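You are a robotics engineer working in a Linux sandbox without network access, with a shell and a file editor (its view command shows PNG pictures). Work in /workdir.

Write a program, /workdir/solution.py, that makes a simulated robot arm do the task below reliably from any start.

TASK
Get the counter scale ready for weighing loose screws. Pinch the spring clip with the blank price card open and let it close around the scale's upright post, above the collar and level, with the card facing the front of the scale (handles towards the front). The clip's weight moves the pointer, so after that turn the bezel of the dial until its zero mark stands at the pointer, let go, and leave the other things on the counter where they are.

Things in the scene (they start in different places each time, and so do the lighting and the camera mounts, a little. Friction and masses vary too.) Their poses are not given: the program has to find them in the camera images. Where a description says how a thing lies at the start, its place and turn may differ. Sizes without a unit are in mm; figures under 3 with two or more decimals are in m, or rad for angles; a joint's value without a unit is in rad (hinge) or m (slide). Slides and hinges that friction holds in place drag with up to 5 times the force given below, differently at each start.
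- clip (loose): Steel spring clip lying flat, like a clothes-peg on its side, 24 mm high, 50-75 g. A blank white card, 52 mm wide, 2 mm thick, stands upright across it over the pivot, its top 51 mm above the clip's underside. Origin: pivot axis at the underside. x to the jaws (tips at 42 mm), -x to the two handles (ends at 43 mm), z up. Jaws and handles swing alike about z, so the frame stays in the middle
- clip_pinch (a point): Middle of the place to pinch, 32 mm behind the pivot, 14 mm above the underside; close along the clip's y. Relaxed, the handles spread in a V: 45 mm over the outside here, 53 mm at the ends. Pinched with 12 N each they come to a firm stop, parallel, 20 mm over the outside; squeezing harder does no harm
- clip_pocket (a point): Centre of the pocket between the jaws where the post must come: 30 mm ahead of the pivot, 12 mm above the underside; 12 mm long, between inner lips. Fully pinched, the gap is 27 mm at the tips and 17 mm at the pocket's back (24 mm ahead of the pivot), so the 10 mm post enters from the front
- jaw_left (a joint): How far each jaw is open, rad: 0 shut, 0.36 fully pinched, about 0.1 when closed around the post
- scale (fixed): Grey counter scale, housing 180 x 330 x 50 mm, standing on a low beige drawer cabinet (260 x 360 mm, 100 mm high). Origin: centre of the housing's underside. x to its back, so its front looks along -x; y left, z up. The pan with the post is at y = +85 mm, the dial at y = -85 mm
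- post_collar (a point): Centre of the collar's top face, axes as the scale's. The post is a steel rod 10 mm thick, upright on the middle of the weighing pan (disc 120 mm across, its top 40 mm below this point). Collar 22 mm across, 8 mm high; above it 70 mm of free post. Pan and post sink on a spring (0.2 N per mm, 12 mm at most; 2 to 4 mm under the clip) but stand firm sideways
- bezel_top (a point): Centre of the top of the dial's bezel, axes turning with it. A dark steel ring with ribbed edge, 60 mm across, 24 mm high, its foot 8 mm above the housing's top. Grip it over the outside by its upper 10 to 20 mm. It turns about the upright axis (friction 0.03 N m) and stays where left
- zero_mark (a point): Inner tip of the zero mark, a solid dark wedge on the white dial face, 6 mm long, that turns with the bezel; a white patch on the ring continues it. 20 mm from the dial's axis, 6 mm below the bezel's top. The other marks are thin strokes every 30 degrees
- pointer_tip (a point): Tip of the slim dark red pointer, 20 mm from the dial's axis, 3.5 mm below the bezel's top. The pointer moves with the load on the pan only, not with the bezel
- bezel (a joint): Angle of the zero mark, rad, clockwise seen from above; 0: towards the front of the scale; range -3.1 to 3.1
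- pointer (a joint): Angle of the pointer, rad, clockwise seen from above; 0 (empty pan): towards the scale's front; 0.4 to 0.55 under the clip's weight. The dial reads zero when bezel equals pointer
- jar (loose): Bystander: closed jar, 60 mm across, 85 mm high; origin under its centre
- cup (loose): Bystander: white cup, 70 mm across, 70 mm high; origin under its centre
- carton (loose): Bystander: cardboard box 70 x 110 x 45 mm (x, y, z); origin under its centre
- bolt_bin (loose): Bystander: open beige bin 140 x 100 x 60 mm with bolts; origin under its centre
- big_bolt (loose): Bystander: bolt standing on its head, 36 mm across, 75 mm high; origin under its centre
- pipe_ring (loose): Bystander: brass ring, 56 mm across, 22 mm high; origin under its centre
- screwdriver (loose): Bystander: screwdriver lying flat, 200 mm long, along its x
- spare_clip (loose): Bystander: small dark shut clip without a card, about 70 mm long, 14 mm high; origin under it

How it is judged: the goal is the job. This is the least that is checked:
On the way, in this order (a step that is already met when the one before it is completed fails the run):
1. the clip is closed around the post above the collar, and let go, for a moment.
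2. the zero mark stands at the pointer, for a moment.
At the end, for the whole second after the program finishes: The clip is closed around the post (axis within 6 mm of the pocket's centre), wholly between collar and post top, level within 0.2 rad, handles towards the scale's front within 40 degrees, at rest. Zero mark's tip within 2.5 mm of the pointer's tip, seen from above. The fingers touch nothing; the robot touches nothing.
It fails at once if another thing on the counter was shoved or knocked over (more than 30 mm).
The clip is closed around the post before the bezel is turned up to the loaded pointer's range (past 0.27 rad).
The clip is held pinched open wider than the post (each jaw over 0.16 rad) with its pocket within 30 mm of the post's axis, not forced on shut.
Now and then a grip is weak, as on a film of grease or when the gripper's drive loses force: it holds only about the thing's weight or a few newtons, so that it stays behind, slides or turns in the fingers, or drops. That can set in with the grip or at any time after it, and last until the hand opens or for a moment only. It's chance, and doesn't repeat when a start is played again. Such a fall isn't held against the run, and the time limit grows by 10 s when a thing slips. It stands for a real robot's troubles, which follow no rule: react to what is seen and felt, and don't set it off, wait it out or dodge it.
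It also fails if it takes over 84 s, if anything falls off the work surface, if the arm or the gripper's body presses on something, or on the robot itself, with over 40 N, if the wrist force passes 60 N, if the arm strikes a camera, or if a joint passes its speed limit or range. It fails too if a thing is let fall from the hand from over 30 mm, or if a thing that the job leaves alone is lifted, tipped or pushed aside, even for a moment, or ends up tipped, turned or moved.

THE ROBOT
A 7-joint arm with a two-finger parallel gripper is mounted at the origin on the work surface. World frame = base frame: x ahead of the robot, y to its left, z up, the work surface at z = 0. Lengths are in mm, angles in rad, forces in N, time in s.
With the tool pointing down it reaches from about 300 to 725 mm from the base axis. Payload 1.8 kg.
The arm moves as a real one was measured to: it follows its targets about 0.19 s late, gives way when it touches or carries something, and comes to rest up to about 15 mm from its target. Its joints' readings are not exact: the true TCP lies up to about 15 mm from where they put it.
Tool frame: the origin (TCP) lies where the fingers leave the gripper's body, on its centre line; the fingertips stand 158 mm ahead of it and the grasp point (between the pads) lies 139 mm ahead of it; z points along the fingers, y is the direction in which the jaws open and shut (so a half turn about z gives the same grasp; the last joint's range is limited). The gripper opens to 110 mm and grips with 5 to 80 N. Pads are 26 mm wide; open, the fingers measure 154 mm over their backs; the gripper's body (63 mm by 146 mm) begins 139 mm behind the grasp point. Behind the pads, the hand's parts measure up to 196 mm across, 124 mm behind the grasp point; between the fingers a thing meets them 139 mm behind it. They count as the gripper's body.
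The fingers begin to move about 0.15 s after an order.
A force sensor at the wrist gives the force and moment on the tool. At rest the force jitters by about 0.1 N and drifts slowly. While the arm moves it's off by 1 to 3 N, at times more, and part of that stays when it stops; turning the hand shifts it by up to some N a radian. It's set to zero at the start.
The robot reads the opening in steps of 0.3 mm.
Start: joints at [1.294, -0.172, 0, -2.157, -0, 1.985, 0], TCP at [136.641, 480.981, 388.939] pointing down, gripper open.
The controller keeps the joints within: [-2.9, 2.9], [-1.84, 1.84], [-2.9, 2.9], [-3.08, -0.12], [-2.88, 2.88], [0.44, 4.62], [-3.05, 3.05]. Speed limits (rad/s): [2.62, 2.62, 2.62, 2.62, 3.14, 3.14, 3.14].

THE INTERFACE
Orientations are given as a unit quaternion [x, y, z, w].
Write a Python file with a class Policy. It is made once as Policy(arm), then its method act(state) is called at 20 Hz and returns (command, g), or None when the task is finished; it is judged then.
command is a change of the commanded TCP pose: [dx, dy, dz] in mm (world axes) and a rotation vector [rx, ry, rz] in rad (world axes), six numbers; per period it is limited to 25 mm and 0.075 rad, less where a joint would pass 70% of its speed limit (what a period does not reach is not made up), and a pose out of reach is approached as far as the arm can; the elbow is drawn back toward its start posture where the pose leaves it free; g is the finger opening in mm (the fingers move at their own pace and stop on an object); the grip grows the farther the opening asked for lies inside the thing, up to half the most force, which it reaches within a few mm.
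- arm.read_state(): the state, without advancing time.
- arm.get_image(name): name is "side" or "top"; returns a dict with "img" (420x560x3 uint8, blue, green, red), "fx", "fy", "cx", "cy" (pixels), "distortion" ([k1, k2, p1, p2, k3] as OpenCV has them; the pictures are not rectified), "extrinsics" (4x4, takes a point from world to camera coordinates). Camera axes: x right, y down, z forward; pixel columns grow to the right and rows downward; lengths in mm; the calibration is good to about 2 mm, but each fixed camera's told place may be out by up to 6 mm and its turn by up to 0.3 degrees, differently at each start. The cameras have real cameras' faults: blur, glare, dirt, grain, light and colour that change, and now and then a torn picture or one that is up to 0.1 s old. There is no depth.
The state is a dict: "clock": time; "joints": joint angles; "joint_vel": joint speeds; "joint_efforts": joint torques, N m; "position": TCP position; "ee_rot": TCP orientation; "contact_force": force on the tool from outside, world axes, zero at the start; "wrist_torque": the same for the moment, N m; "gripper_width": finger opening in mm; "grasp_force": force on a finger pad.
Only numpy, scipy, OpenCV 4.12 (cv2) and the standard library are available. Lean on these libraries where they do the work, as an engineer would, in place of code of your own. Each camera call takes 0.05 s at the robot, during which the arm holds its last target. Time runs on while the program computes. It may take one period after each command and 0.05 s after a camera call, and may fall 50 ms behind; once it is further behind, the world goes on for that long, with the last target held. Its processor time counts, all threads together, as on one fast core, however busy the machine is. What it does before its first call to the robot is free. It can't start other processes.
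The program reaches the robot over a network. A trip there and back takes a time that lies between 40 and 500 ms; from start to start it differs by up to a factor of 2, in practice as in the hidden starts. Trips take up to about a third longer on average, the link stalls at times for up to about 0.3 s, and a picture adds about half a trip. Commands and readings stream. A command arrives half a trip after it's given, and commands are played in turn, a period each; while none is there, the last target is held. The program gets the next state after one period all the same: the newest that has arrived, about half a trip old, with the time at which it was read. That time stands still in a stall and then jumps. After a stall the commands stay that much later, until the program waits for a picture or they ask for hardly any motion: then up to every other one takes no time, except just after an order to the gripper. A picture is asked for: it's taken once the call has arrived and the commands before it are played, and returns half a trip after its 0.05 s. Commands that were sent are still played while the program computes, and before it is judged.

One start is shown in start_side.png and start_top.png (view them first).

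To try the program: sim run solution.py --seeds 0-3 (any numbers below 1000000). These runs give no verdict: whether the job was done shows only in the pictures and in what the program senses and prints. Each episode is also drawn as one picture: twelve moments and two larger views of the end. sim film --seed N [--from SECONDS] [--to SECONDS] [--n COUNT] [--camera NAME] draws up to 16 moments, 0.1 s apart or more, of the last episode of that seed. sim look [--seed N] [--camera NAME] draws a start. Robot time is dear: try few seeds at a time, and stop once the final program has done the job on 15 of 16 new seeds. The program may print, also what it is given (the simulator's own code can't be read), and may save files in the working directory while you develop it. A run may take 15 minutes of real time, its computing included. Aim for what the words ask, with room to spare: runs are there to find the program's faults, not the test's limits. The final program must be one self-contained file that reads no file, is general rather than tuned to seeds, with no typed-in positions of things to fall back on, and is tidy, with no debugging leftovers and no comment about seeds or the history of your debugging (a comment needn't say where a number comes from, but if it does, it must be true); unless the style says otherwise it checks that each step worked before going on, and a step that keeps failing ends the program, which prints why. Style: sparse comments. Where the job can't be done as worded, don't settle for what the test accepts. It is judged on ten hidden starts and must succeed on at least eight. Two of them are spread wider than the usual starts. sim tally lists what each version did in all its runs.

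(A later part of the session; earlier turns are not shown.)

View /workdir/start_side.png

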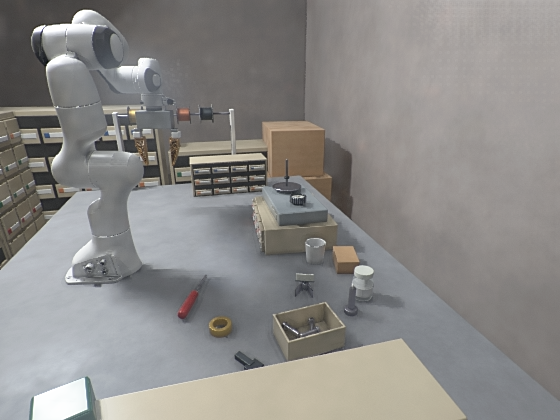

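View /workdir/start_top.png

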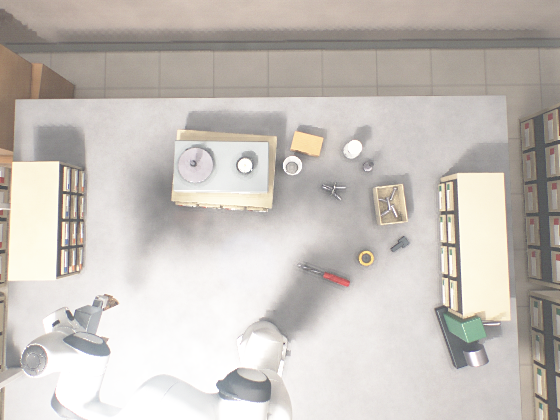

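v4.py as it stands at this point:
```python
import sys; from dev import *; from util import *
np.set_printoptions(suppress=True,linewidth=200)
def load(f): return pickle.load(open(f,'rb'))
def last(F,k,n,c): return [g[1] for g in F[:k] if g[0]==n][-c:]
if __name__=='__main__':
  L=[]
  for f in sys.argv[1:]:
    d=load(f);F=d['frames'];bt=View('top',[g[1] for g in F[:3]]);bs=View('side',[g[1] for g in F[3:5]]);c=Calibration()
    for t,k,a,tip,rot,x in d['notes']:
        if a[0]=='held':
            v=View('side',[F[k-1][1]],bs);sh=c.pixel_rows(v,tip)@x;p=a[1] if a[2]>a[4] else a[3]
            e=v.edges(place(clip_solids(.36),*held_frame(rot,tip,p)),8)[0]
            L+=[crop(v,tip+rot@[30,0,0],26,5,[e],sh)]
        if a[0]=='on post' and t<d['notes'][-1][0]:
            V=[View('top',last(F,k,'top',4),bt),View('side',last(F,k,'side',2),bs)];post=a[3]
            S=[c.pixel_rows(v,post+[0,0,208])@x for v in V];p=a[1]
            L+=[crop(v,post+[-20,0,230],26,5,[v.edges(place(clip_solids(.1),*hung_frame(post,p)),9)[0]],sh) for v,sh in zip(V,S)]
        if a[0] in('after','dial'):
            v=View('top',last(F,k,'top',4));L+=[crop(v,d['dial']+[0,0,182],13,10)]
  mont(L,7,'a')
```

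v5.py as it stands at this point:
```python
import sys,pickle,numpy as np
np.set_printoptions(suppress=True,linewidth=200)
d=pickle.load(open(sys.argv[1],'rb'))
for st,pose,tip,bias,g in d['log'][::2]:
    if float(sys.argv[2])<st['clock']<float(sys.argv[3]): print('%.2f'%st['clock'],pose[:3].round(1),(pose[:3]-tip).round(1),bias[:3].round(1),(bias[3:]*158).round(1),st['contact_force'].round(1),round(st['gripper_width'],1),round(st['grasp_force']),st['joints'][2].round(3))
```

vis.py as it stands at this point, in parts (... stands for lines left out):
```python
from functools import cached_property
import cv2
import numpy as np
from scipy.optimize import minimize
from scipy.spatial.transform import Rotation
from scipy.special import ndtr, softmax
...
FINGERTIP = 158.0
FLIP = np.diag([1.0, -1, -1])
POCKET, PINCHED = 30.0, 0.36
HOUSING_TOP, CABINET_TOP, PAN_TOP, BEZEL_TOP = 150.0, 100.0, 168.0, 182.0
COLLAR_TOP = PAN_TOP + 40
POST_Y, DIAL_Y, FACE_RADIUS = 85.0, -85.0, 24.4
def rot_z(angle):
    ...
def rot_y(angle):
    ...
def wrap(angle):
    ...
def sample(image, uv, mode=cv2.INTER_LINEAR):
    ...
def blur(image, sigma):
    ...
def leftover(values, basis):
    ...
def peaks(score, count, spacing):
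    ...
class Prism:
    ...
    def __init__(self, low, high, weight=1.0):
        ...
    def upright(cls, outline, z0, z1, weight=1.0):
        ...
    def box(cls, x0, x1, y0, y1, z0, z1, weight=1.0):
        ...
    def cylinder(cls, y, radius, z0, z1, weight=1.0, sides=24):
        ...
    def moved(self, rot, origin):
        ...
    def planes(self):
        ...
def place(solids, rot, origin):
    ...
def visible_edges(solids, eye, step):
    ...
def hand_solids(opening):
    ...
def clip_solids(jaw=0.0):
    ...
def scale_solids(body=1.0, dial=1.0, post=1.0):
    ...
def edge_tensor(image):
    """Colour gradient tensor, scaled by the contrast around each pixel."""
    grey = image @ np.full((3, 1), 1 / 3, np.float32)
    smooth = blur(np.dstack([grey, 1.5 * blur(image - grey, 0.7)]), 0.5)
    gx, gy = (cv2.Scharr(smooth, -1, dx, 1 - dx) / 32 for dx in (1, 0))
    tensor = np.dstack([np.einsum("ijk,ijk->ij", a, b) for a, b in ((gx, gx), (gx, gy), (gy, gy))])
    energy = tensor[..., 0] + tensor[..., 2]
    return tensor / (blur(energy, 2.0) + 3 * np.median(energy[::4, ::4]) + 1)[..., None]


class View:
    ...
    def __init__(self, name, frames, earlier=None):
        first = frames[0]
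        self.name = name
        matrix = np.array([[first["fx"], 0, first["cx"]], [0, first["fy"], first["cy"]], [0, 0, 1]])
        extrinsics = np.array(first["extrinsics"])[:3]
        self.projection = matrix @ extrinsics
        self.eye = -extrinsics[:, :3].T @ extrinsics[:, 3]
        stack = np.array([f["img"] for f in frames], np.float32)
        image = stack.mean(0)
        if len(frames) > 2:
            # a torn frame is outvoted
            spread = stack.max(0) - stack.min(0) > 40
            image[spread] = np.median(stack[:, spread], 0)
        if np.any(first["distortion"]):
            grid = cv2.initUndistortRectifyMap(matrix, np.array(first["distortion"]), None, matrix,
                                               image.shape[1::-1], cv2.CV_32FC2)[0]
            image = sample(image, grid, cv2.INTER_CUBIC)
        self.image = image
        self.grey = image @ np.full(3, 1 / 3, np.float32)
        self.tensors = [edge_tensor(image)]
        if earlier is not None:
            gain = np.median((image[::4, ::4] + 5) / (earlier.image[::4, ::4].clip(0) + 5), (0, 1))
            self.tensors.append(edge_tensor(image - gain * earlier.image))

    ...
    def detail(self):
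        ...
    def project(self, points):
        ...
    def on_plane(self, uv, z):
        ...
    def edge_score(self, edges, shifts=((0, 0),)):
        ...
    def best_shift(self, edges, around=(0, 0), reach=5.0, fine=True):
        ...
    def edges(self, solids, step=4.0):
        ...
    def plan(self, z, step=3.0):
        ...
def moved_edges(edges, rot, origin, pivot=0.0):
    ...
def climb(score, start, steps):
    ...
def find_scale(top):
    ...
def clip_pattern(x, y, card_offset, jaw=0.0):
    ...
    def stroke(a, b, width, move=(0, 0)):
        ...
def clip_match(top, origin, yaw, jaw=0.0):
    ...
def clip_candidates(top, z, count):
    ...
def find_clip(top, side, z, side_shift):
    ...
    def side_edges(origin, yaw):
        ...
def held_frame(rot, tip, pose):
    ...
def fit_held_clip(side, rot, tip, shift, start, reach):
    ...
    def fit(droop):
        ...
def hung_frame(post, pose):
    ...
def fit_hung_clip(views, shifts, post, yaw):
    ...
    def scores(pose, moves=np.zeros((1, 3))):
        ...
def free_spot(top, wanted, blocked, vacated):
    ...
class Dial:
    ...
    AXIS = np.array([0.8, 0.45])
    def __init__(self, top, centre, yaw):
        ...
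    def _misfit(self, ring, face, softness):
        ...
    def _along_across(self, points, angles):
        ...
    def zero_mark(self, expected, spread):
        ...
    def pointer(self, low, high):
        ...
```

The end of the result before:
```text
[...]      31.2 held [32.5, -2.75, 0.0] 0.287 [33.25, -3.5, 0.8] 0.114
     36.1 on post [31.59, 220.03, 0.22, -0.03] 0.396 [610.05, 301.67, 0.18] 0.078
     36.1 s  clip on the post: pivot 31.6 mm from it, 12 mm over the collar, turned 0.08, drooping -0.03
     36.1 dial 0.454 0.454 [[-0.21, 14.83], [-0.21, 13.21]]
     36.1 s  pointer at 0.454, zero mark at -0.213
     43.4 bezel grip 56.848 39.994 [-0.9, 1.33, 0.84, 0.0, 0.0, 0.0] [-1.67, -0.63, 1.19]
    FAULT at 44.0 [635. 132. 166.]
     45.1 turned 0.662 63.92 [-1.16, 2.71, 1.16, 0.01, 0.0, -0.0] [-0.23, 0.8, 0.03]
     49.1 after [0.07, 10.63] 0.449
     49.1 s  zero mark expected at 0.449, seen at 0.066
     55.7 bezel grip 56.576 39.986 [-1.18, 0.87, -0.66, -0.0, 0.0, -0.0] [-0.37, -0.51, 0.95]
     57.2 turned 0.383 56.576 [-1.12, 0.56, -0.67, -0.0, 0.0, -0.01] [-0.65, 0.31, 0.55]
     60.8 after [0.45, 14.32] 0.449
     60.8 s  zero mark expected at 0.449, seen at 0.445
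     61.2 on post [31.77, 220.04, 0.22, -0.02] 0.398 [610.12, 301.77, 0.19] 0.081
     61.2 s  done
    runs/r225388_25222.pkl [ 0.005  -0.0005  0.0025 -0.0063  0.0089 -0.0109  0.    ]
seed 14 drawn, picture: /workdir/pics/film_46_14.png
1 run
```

```bash
cd /workdir; cat > v8.py <<'E'
from v4 import *
L=[]
for f in sys.argv[1:]:
    d=load(f);F=d['frames'];k=[n[1] for n in d['notes'] if n[2][0]=='on post'][0]
    bt=View('top',last(F,3,'top',3));t=View('top',last(F,k,'top',4));s=View('side',last(F,k,'side',2))
    L+=[cv2.resize(t.image[80:330,130:430].astype(np.uint8),None,fx=2,fy=2,interpolation=2),cv2.resize(s.image[130:380,130:430].astype(np.uint8),None,fx=2,fy=2,interpolation=2),cv2.resize((128+2*(t.image-bt.image*np.median(t.image/(bt.image+1),(0,1))))[80:330,130:430].clip(0,255).astype(np.uint8),None,fx=2,fy=2,interpolation=2)]
mont(L,3,'a')
E
python3 v8.py runs/r224849* runs/r225024* runs/r225267*;  python3 v5.py runs/r224849* 16 24 | cut -c1-60,95-200 | awk 'NR%2'
```

View /workdir/pics/a.png

```text
16.01 [ 453.7 -216.     6.6] [-0.6  0.2  1.9] [ 12.  -12.2  2] 16.6 40 0.013
16.21 [ 453.7 -216.    35.5] [-0.6  0.2 30.9] [ 12.  -12.2  4] 16.6 40 0.012
16.41 [ 453.7 -216.    76.9] [-3.6  1.7 69.8] [ 12.  -12.2  -2.1] 16.6 40 0.012
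16.61 [ 453.7 -216.   118.2] [-9.2  4.4 87.8] [ 12.  -12.2  -1.6] 16.6 40 0.012
16.81 [ 453.7 -216.   153.6] [-12.9   6.3  78.2] [ 12.  -12. 0.3] 16.6 40 0.012
17.01 [ 463.5 -225.6   97.5] [ -3.   -3.2 -23.5] [ 12.  -12. 1. ] 57.4 0 0.012
17.20 [ 447.2 -241.2   90.9] [-20.8 -17.9 -54.1] [ 12.  -12. 4.3] 59.8 0 0.012
17.39 [ 443.9 -244.3   89.5] [-20.8 -16.3 -20. ] [ 12.  -12..8 -0.9] 9.0 0 0.001
17.60 [ 443.9 -244.3   89.5] [-8.2 -2.7  5.9] [ 12.  -12.2  -1.3] 0.5 0 -0.021
17.81 [ 444.1 -243.9   89. ] [-6.5  2.6  5.8] [ 10.6 -11.8  -0.2] 0.5 0 -0.025
18.01 [ 446.2 -237.6   81.9] [-4.5  9.  -1.4] [  7.6 -10.8  -0. ] 0.5 0 -0.025
18.19 [ 449.4 -228.6   71.7] [ -1.6  18.1 -11.6] [ 4.7 -9.3 -0.1] 0.5 0 -0.025
18.40 [ 452.5 -219.6   61.5] [  1.7  23.2 -17.1] [ 2.8 -5.5 4] 0.5 0 -0.018
18.59 [ 454.2 -214.5   48.8] [  4.8  18.4 -20.7] [ 2.7 -1.5 3] 0.5 0 -0.007
18.81 [ 455.7 -210.3   35.6] [  6.9   9.2 -24.1] [4.4 1.1 2.0.5 0 0.005
19.00 [ 456.3 -208.4   22. ] [  7.4   1.9 -28.5] [6.8 1.  2.0.5 0 0.013
19.20 [ 456.3 -208.4    8.7] [  4.9  -3.8 -32.5] [ 9.2 -0.5 4] 0.5 0 0.017
19.40 [ 456.3 -208.4    4.5] [  3.3  -7.5 -20.9] [10.9 -3.3 4] 0.5 0 0.018
19.59 [ 456.3 -208.4    4.5] [ 3.6 -8.  -6.1] [12.4 -6.8  2.5] 0.5 0 0.018
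19.80 [ 456.3 -208.4    4.5] [ 3.2 -7.9  1.6] [13.2 -8.6  2.2] 0.5 0 0.018
20.00 [ 456.3 -208.4    4.5] [-0.5 -4.4  0.7] [13.2 -8.6  2.0.5 0 0.015
20.20 [ 456.3 -208.4    4.5] [-2.4 -2.  -0. ] [13.2 -8.6  2.2.4 0 0.012
20.40 [ 456.3 -208.4    4.5] [-2.4 -1.9  0.3] [13.2 -8.6  2.8.7 0 0.012
20.52 [ 456.3 -208.4    4.5] [-2.3 -2.   0.4] [13.2 -8.6  2. ] 12.5 0 0.012
20.81 [ 456.3 -208.4    4.5] [-2.3 -1.9  0.4] [13.2 -8.6  2. ] 21.8 0 0.012
21.01 [ 456.3 -208.4    4.5] [-2.3 -1.9  0.4] [13.2 -8.6  2.25.0 0 0.012
21.20 [ 456.3 -208.4    4.5] [-2.3 -1.8  0.4] [13.2 -8.6  2. ] 31.0 0 0.012
21.40 [ 456.3 -208.4    4.5] [-2.3 -1.7  0.4] [13.2 -8.6  2.37.5 0 0.012
21.60 [ 456.3 -208.4    4.5] [-2.2 -1.7  0.4] [13.2 -8.6  2.1] 43.8 0 0.011
21.80 [ 456.3 -208.4    4.5] [-2.2 -1.6  0.4] [13.2 -8.6  2.1] 60.7 0 0.011
22.01 [ 456.3 -208.4    4.5] [-2.2 -1.6  0.4] [13.2 -8.6  2.1] 65.8 0 0.011
22.21 [ 456.3 -208.4    9.8] [-2.2 -1.5  5.6] [13.2 -8.6  2. ] 66.1 0 0.011
22.41 [ 456.3 -208.4   40.9] [-2.2 -1.5 36.8] [13.2 -8.6  2.1] 66.1 0 0.011
22.60 [ 456.3 -208.4   77.3] [-4.9 -0.2 71.2] [13.2 -8.6  2.7] 66.1 0 0.011
22.80 [ 456.3 -208.4  102.7] [-9.7  2.2 78.1] [13.2 -8.6  2.3] 66.1 0 0.011
23.01 [ 456.3 -208.4  107.8] [-13.2   4.3  42.9] [13.2 -8.6 -0.9] 66.1 0 0.011
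23.20 [ 456.3 -208.4  153.8] [-13.4   4.6  58.2] [13.2 -8.6 2] 66.1 0 0.011
23.41 [ 456.3 -208.4  219.5] [-10.6   3.5 114.6] [13.2 -8.6 -1.2] 66.1 0 0.011
23.60 [ 456.3 -208.4  285.2] [-10.1   3.5 150.7] [13.2 -8.6 -1.9] 66.1 0 0.011
23.79 [ 439.3 -171.3  310. ] [-30.4  42.5 109.7] [13.2 -8.6 2] 66.1 0 0.011
```

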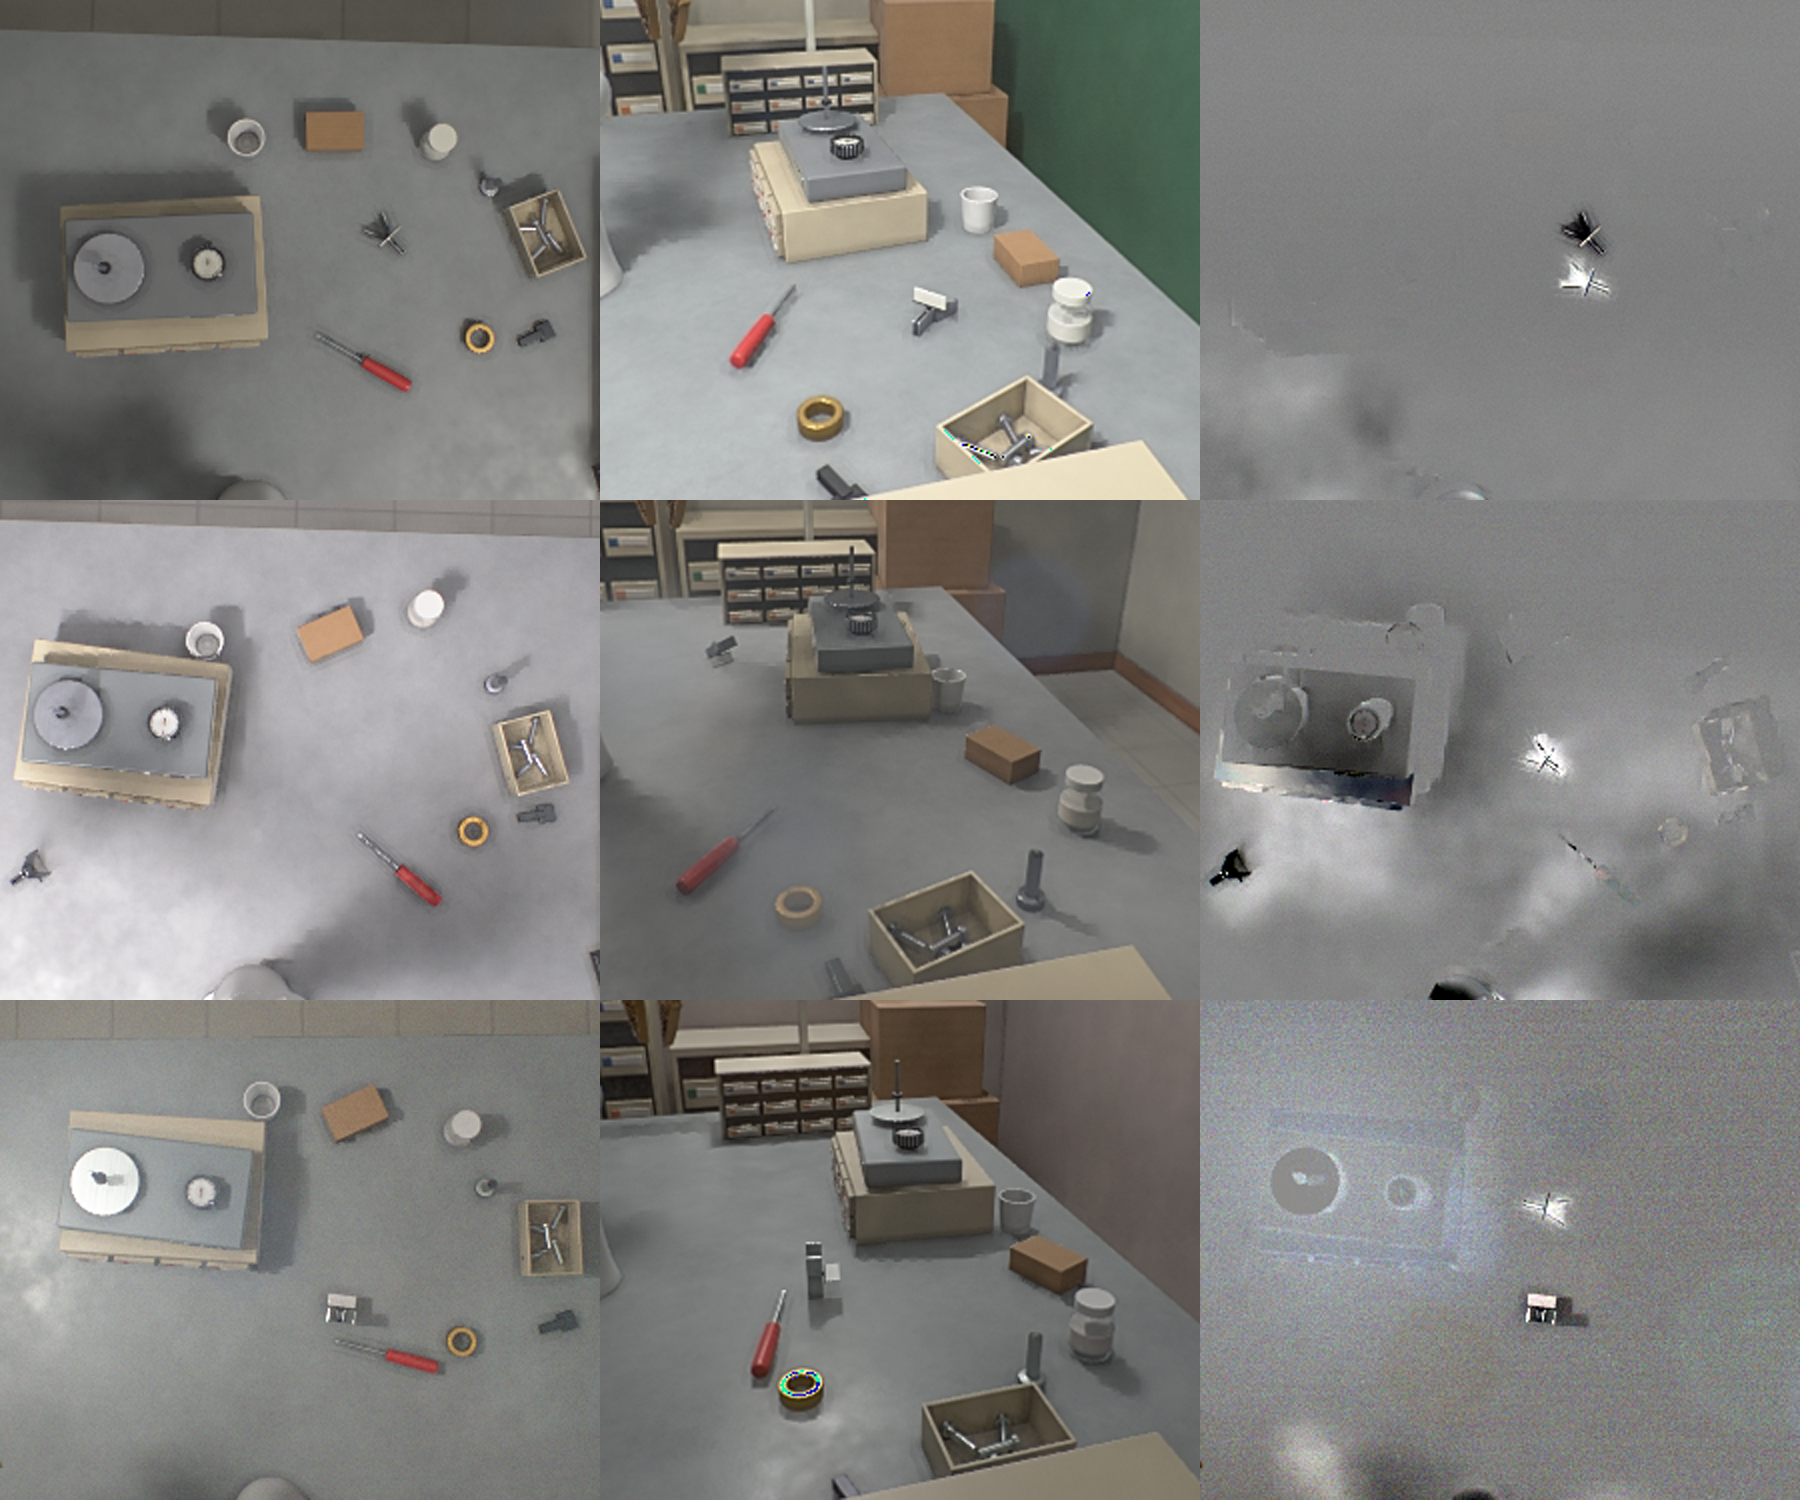

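```bash
cd /workdir; python3 - <<'E'
s=open('vis.py').read()
s=s.replace('''    """Colour gradient tensor, scaled by the contrast around each pixel."""''','''    """Colour gradient tensor (xx, xy, yy)."""''')
s=s.replace('''    tensor = np.dstack([np.einsum("ijk,ijk->ij", a, b) for a, b in ((gx, gx), (gx, gy), (gy, gy))])
    energy = tensor[..., 0] + tensor[..., 2]
    return tensor / (blur(energy, 2.0) + 3 * np.median(energy[::4, ::4]) + 1)[..., None]
''','''    return np.dstack([np.einsum("ijk,ijk->ij", a, b) for a, b in ((gx, gx), (gx, gy), (gy, gy))])
''')
s=s.replace('''        self.tensors = [edge_tensor(image)]
''','''        tensor = edge_tensor(image)
        energy = tensor[..., 0] + tensor[..., 2]
        contrast = (blur(energy, 2.0) + 3 * np.median(energy[::4, ::4]) + 1)[..., None]
        self.tensors = [tensor / contrast]
''').replace("edge_tensor(image - gain * earlier.image))","edge_tensor(image - gain * earlier.image) / contrast)")
open('vis.py','w').write(s)
E
cat vis.py ctl.py devtail.py > dev.py
cat > t15.py <<'E'
from v4 import *
import glob
from multiprocessing import Pool
def go(f):
    d=load(f);F=d['frames'];bt=View('top',[g[1] for g in F[:3]]);bs=View('side',[g[1] for g in F[3:5]]);c=Calibration();o=[f[-17:-4]];h=[];held=None
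    for t,k,a,tip,rot,x in d['notes']:
        if a[0]=='hand':
            n,fr,st=F[k-1];v=View(n,[fr],bt if n=='top' else bs);R=Rotation.from_quat(st['ee_rot']).as_matrix()
            e=v.edges(place(hand_solids(st['gripper_width']),R,st['position']));p=c.pixel_rows(v,st['position']+R[:,2]*78,st['joints'])@d['notes'][-1][5]
            h.append('%.2f/%.2f'%(v.best_shift(e,p,2.1)[1],v.best_shift(e,p+[14,3],4,False)[1]))
        if a[0]=='held':
            v=View('side',[F[k-1][1]],bs);sh=c.pixel_rows(v,tip)@x
            first=tip[2]<180;r=fit_held_clip(v,rot,tip,sh,HELD if first else held,12 if first else 3)
            if first: held=r[0][1][:2]
            o.append('%.2f/%.2f'%(r[0][0],r[1][0])+('[%.1f]'%held[0] if first else ''))
        if a[0]=='on post':
            V=[View('top',last(F,k,'top',4),bt),View('side',last(F,k,'side',2),bs)];post=a[3]
            p,s=fit_hung_clip(V,[c.pixel_rows(v,post+[0,0,208])@x for v in V],post,d['yaw']);o.append('HUNG %.2f(%.2f) %.0f %.2f'%(s,a[2],p[0],p[3]))
    return ' '.join(o)+'\n      '+' '.join(h)
with Pool(4) as p:
    for r in p.map(go,[f for f in sorted(glob.glob('old/*')+glob.glob('runs/*')) if f.split('/r')[1]>'2244']):print(r)
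E
python3 t15.py; sim tally | tail -5
```

```text
r224419_29089 0.66/0.40[38.5] 0.57/0.44 0.52/0.42 HUNG 0.58(0.58) 34 0.01 HUNG 0.57(0.58) 34 0.01
      0.65/0.25 0.58/0.23 0.73/0.18 0.65/0.21 0.76/0.14 1.05/0.27 0.56/0.06 0.59/0.14
r224420_29094 0.53/0.40[35.5] 0.21/0.22 0.29/0.20 HUNG 0.41(0.40) 30 -0.03 HUNG 0.42(0.41) 30 -0.03
      0.66/0.29 0.79/0.26 0.75/0.19 0.85/0.13 0.78/0.16 0.62/0.19 0.65/0.03 0.59/0.17
r224421_29090 0.61/0.40[38.5] 0.20/0.17 0.23/0.14 HUNG 0.44(0.45) 32 0.07 HUNG 0.44(0.45) 32 0.09
      0.80/0.24 0.70/0.23 0.92/0.20 0.56/0.12 0.84/0.24 0.81/0.14 0.65/-0.11 0.44/0.03
r224440_29088 0.56/0.40[37.8] 0.26/0.19 0.33/0.24 HUNG 0.40(0.41) 32 0.01 HUNG 0.41(0.42) 32 0.01
      0.80/0.20 0.91/0.26 0.87/0.20 0.69/0.10 0.75/0.16 0.59/0.01 0.46/0.00 0.54/0.13 0.50/0.08
/r224492_2036 0.58/0.38[36.2] 0.21/0.15 0.18/0.14 HUNG 0.35(0.37) 30 -0.01 HUNG 0.33(0.33) 30 -0.01
      0.69/0.19 0.68/0.24 0.93/0.19 0.56/0.13 0.70/0.25 0.54/0.09 0.54/-0.06 0.44/0.17
/r224493_2039 0.57/0.37[36.2] 0.32/0.24 0.18/0.07 HUNG 0.44(0.43) 31 -0.00 HUNG 0.44(0.43) 31 -0.00
      0.80/0.14 0.81/0.26 0.83/0.16 0.71/0.09 0.72/0.04 0.79/0.20 0.69/-0.02 0.69/0.22
/r224497_2044 0.55/0.35[39.2] 0.19/0.09 0.22/0.11 HUNG 0.33(0.34) 30 -0.01 HUNG 0.28(0.29) 31 0.02
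      0.67/0.19 0.88/0.29 0.73/0.18 0.72/0.15 0.87/0.28 0.91/0.26 0.68/-0.01 0.59/0.15
/r224517_3720 0.77/0.47[37.8] 0.30/0.22 0.18/0.15 HUNG 0.30(0.33) 30 -0.01 HUNG 0.31(0.34) 30 -0.01
      0.69/0.29 0.86/0.31 0.72/0.17 0.87/0.18 0.83/0.13 0.73/0.26 0.76/-0.09 0.61/0.12
r224849_12740 HUNG -0.02(0.28) 44 -0.14 HUNG -0.05(0.20) 18 0.02 0.66/0.47[37.8] 0.34/0.18 0.37/0.17 HUNG 0.45(0.44) 32 -0.01 HUNG 0.44(0.43) 32 -0.02
      0.78/0.16 0.75/0.21 0.85/0.14 0.78/0.17 0.82/0.14 0.87/0.25 0.88/0.30 0.62/0.09 0.53/0.02 0.58/0.14
r224955_15444 0.58/0.41[36.2] HUNG -0.03(0.05) 42 -0.00 0.53/0.38[37.8] 0.25/0.20 0.14/0.11 HUNG 0.37(0.37) 32 -0.01 HUNG 0.36(0.36) 32 -0.01
      0.64/0.18 0.81/0.23 0.72/0.18 0.52/0.06 0.54/0.10 0.47/-0.02 0.57/0.12 0.55/0.00 0.48/-0.10 0.58/0.10
r225024_17936 0.72/0.43[37.8] HUNG -0.03(0.16) 42 -0.06
      0.76/0.25 0.89/0.28 0.90/0.24 0.56/0.11 0.60/0.14 0.70/0.07
r225136_20015 0.69/0.36[40.0] 0.46/0.28 HUNG -0.00(0.06) 20 -0.06 0.57/0.36[34.8] 0.49/0.30 0.56/0.34 HUNG 0.62(0.62) 30 -0.01 HUNG 0.63(0.63) 30 -0.02
      0.71/0.23 0.83/0.27 0.81/0.17 0.75/0.12 0.82/0.20 0.60/0.15 0.48/0.08 0.66/0.01 0.70/0.09 0.52/0.14 0.72/0.26
r225267_22625 HUNG 0.03(0.06) -6 -1.35 HUNG -0.01(-0.02) 6 -0.58 HUNG -0.00(-0.00) -5 -0.76 HUNG -0.00(0.01) -10 -0.91
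      0.71/0.24 0.79/0.27 0.77/0.21 0.56/0.05 0.76/0.17 0.80/0.02 0.82/0.02 0.84/0.02
r225388_25222 0.73/0.43[35.5] 0.27/0.08 0.29/0.09 HUNG 0.39(0.40) 31 -0.03 HUNG 0.39(0.40) 31 -0.03
      0.68/0.21 0.73/0.32 0.81/0.14 0.80/0.20 0.88/0.20 0.58/0.08 0.51/0.09 0.80/0.25 0.82/0.24
version 13, f_front.py: 1 runs, on seeds 10; peak wrist force 6 N, highest fall 46 mm, largest shift of a thing to be left alone 0 mm
version 14, f_pre.py: 1 runs, on seeds 11; peak wrist force 6 N, highest fall 99 mm, largest shift of a thing to be left alone 0 mm
version 15, f_weak.py: 1 runs, on seeds 13; peak wrist force 4 N, highest fall 0 mm, largest shift of a thing to be left alone 0 mm
version 16, f_bezel.py: 1 runs, on seeds 14; peak wrist force 5 N, highest fall 0 mm, largest shift of a thing to be left alone 0 mm
The program as it stands hasn't run.
```

```bash
cd /workdir; cat > t16.py <<'E'
from v4 import *
import glob
for f in sorted(glob.glob('old/*')+glob.glob('runs/*')):
    if f.split('/r')[1]<'2240':continue
    d=load(f);T=[n[0] for n in d['notes'] if n[2][0]=='released']
    for t in T: print(f[-17:-4],' '.join('%.1f:%.1f'%(l[0]['gripper_width'],l[0]['grasp_force']) for l in d['log'] if t-2.5<l[0]['clock']<t and 38<l[0]['gripper_width']<52))
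d=load(glob.glob('runs/r225267*')[0]);print(' '.join('%.1f:%.1f'%(l[0]['gripper_width'],l[0]['grasp_force']) for l in d['log'] if 18<l[0]['clock']<19))
for f in glob.glob('runs/r22*')[:3]:
  d=load(f);t=[n[0] for n in d['notes'] if n[2][0]=='grip'][0];print(' '.join('%.1f:%.1f'%(l[0]['gripper_width'],l[0]['grasp_force']) for l in d['log'] if t-.7<l[0]['clock']<t))
E
python3 t16.py
```

```text
r224017_21475 38.1:4.6 40.0:2.3 41.6:0.3 43.0:0.0 44.6:0.0 46.2:0.0 47.9:0.0
r224109_23408 39.2:4.3 40.8:4.0 42.2:2.0 44.1:0.2 44.9:0.0 46.8:0.0 48.1:0.0
r224114_23407 38.9:4.3 40.5:3.9 41.9:3.1 43.8:0.7 45.2:0.0 46.8:0.0 49.5:0.0
r224302_27187 43.0:1.0 43.0:1.0 43.0:1.0 43.0:1.0 43.2:0.8 43.8:0.3 44.3:0.0 45.4:0.0 46.2:0.0 47.3:0.0 48.1:0.0 49.0:0.0 49.8:0.0 49.8:0.0 50.0:0.0 50.0:0.0 50.0:0.0 50.0:0.0 50.0:0.0 50.0:0.0 50.6:0.0 51.7:0.0
r224419_29089 38.6:3.8 40.5:1.2 41.9:1.3 43.8:0.5 45.2:0.0 46.0:0.0 48.1:0.0
r224420_29094 38.1:4.4 38.9:4.2 41.1:3.7 42.2:2.9 44.3:0.2 45.7:0.0 47.3:0.0
r224421_29090 40.0:3.9 40.3:3.9 40.3:3.9 40.3:3.8 40.8:3.6 42.4:2.0 44.1:0.4 45.4:0.0 46.8:0.0 48.4:0.0
r224440_29088 38.1:4.6 39.7:1.6 41.1:0.6 42.2:1.6 44.3:0.1 46.0:0.0 47.3:0.0
/r224492_2036 39.7:2.5 41.1:1.7 42.7:1.6 44.1:0.2 45.7:0.0 47.1:0.0
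/r224493_2039 38.9:4.2 40.5:3.0 41.9:2.2 44.1:0.4 45.2:0.0 46.2:0.0 47.9:0.0
/r224497_2044 38.4:4.0 40.0:1.3 40.5:0.8 42.4:1.6 43.8:0.5 45.2:0.0 47.1:0.0 48.7:0.0 50.9:0.0
/r224517_3720 38.1:4.5 40.3:2.9 41.3:2.4 43.0:1.5 44.3:0.3 46.2:0.0 47.9:0.0
r224849_12740 38.1:4.4 39.7:4.1 41.3:2.8 43.0:1.5 44.3:0.1 46.0:0.0 47.9:0.0
r224955_15444 39.4:3.2 41.1:1.7 41.9:1.8 44.1:0.4 45.7:0.0 46.8:0.0 51.1:0.0
r225136_20015 39.2:3.4 41.1:1.6 42.7:1.5 44.1:0.2 45.4:0.0 47.1:0.0
r225388_25222 38.4:4.5 39.7:4.1 41.1:3.8 43.0:1.5 44.3:0.1 46.0:0.0 47.9:0.0
16.6:39.9 16.6:39.9 16.6:39.9 16.6:39.9 16.6:39.9 16.6:39.9 21.5:8.5 33.7:5.0 44.3:3.4 48.4:2.8 49.5:2.6 49.8:2.6 50.0:2.5 50.0:2.3 50.0:1.9 50.0:1.6 50.0:1.4 50.0:1.5 50.0:1.6
63.9:0.0 63.9:0.0 63.9:0.0 63.9:0.0 63.9:0.0 63.9:0.0 63.9:0.0 57.1:0.0 44.1:4.5 25.3:9.0 16.6:39.8 16.6:39.8 16.6:39.8
63.9:0.0 63.9:0.0 63.9:0.0 63.9:0.0 63.9:0.0 63.9:0.0 63.9:0.0 63.9:0.0 60.9:0.0 47.1:3.9 25.3:8.3 16.3:39.8 16.3:40.0 16.3:40.0
63.9:0.0 63.9:0.0 63.9:0.0 63.9:0.0 63.9:0.0 63.9:0.0 63.9:0.0 63.9:0.0 59.3:0.0 41.1:5.0 25.3:8.4 16.3:39.8 16.3:39.9 16.3:39.9
```

```bash
cd /workdir; python3 v5.py runs/r225267* 18 25 | awk 'NR%2' | cut -c1-200; sim film --seed 13 --from 18.3 --to 24.3 --n 16 --camera side
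```

```text
18.06 [ 503.5 -159.   159.5] [-73.5  15.5   6.5] [  7.2 -10.6   0.2] [-4.1 -3.8 -1.1] [ 0.7 -0.2  0.2] 16.6 40 -0.038
18.31 [ 476.6 -152.8  159.5] [-82.1  17.1  12. ] [  7.2 -10.6   0.2] [-4.1 -3.8 -1.1] [ 0.6  0.5 -1.6] 16.6 40 -0.038
18.51 [ 537.5 -165.   147.3] [ 6.7 -1.7 -1.3] [  7.2 -10.6   0.2] [-4.1 -3.8 -1.1] [ 0.7 -0.6 -1.6] 48.4 3 -0.04
18.71 [ 484.  -154.   147.3] [-18.4   3.2  -3.8] [  7.2 -10.6   0.2] [-4.1 -3.8 -1.1] [ 0.7  0.9 -1.6] 50.0 2 -0.04
18.90 [ 422.1 -141.2  147.3] [-73.7  14.5  -6.1] [  7.2 -10.6   0.2] [-4.1 -3.8 -1.1] [-2.7  0.5  0.4] 50.0 1 -0.038
19.11 [ 390.9 -134.8  147.3] [-117.6   24.     3.7] [  7.2 -10.6   0.2] [-4.1 -3.8 -1.1] [ 3.1  1.1 -0.4] 50.0 1 -0.035
19.30 [ 392.8 -135.   142.6] [-79.8  16.9   9.2] [  7.2 -10.6   0.2] [-4.1 -3.8 -1.1] [2.4 0.6 1.9] 50.0 1 -0.035
19.50 [ 407.3 -137.   114.3] [-12.1   5.9 -23. ] [  7.2 -10.6   0.2] [-4.1 -3.8 -1.1] [-0.6  0.2 -1.1] 50.0 1 -0.031
19.69 [ 419.2 -138.6   91.1] [ 22.9  -2.2 -51.5] [  7.2 -10.6   0.2] [-4.1 -3.8 -1.1] [-0.2  0.4  0. ] 50.0 1 -0.025
19.90 [ 420.1 -138.7   89.5] [ 20.7  -3.2 -43. ] [  7.2 -10.6   0.2] [-4.1 -3.8 -1.1] [0.6 0.9 0.1] 50.0 1 -0.019
20.11 [ 420.1 -138.7   89.5] [  9.3  -1.4 -13.6] [  7.2 -10.6   0.2] [-4.1 -3.8 -1.1] [ 0.2  0.4 -1.2] 50.0 1 -0.013
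20.31 [ 420.1 -138.7   89.5] [ 6.9 -1.3  7.7] [  7.2 -10.6   0.2] [-4.1 -3.8 -1.1] [ 0.9  0.8 -1.9] 50.0 1 -0.01
20.51 [ 418.7 -138.5   88. ] [ 3.3 -0.4  7.1] [  9.  -10.9   0.2] [-4.2 -3.9 -1.2] [ 1.6  0.8 -0.5] 50.0 1 -0.01
20.71 [ 410.7 -137.4   79.3] [-6.8  1.3 -3.2] [ 10.4 -11.    0.2] [-4.3 -3.8 -1.3] [ 1.3  0.5 -0.6] 50.0 1 -0.01
20.91 [ 401.2 -136.1   69.1] [-16.3   2.5 -13. ] [ 10.5 -10.8   0.2] [-4.3 -3.7 -1.4] [ 1.3  0.8 -0.3] 50.0 1 -0.01
21.10 [ 392.1 -134.9   58.7] [-21.7   3.1 -17. ] [  7.7 -10.3   0.2] [-4.4 -3.5 -1.4] [ 1.7  0.8 -0.5] 50.0 1 -0.01
21.31 [ 387.7 -134.3   45.5] [-17.9   2.7 -19.7] [ 3.9 -9.8  0.2] [-4.5 -3.5 -1.3] [2.1 1.2 2. ] 50.0 1 -0.01
21.49 [ 383.3 -133.7   32.3] [-15.4   2.9 -23.7] [-0.3 -8.9  0.2] [-4.4 -3.3 -1. ] [1.8 0.3 2.3] 50.0 1 -0.01
21.51 [ 382.4 -133.6   18.5] [-15.7   2.9 -36.6] [-5.1 -7.9  0.2] [-4.2 -3.1 -0.7] [1.8 0.3 2.2] 50.0 1 -0.01
21.90 [ 382.4 -133.6    6.5] [ -0.    0.7 -30.7] [-7.2 -7.2  0.2] [-3.9 -2.7 -0.2] [1.3 0.9 0.9] 50.0 1 -0.01
22.10 [ 382.4 -133.6    4.5] [  3.9  -0.3 -26.4] [-6.1 -7.3  0.2] [-3.5 -2.5  0.2] [2.2 0.5 1.6] 50.0 1 -0.01
22.30 [ 382.4 -133.6    4.5] [ 10.   -1.5 -13.4] [-2.7 -7.7  0.2] [-3.1 -2.2  0.7] [1.4 0.4 1.1] 50.0 1 -0.01
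22.49 [ 382.4 -133.6    4.5] [13.  -2.4 -2.4] [-1.5 -7.9  0.2] [-3.  -2.2  0.8] [1.2 1.1 0.5] 50.0 1 -0.01
22.70 [ 382.4 -133.6    4.5] [13.8 -2.7  1.6] [-1.5 -7.9  0.2] [-3.  -2.2  0.8] [1.5 0.8 0.4] 50.0 1 -0.01
22.90 [ 382.4 -133.6    4.5] [12.8 -2.3  1.6] [-1.5 -7.9  0.2] [-3.  -2.2  0.8] [1.2 1.  0. ] 53.0 0 -0.01
23.07 [ 382.4 -133.6    4.5] [12.3 -2.1  1.9] [-1.5 -7.9  0.2] [-3.  -2.2  0.8] [ 1.5  1.2 -0.3] 65.6 0 -0.01
23.31 [ 382.4 -133.6    4.5] [12.3 -2.1  2.1] [-1.5 -7.9  0.2] [-3.  -2.2  0.8] [1.  0.9 0.1] 66.1 0 -0.01
23.51 [ 382.4 -133.6    9.7] [12.3 -2.1  7.3] [-1.5 -7.9  0.2] [-3.  -2.2  0.8] [1.2 1.1 0. ] 66.1 0 -0.01
23.68 [ 382.4 -133.6   40.9] [12.2 -2.1 38.5] [-1.5 -7.9  0.2] [-3.  -2.2  0.8] [ 1.2  1.  -0.2] 66.1 0 -0.01
23.89 [ 382.4 -133.6   77.2] [ 8.7 -0.8 71.4] [-1.5 -7.9  0.2] [-3.  -2.2  0.8] [ 0.1  0.7 -1.2] 66.1 0 -0.01
24.11 [ 382.4 -133.6  102.7] [ 4.2  0.9 81. ] [-1.5 -7.9  0.2] [-3.  -2.2  0.8] [ 1.3  0.8 -0.8] 66.1 0 -0.01
24.30 [ 382.4 -133.6  107.8] [ 3.7  1.2 61.4] [-1.5 -7.9  0.2] [-3.  -2.2  0.8] [ 1.7  1.9 -0.7] 66.1 0 -0.01
24.51 [ 382.4 -133.6  153.8] [ 1.   2.5 70.5] [-1.5 -7.9  0.2] [-3.  -2.2  0.8] [ 1.4 -0.1  1.2] 66.1 0 -0.01
24.71 [ 382.4 -133.6  219.6] [  1.8   2.2 120. ] [-1.5 -7.9  0.2] [-3.  -2.2  0.8] [ 1.   0.6 -0.2] 66.1 0 -0.01
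24.91 [ 382.4 -133.6  285.3] [  5.6   0.9 167.9] [-1.5 -7.9  0.2] [-3.  -2.2  0.8] [ 0.9  1.4 -1.8] 66.1 0 -0.01
picture: /workdir/pics/part_1_13.png
```

View /workdir/pics/part_1_13.png

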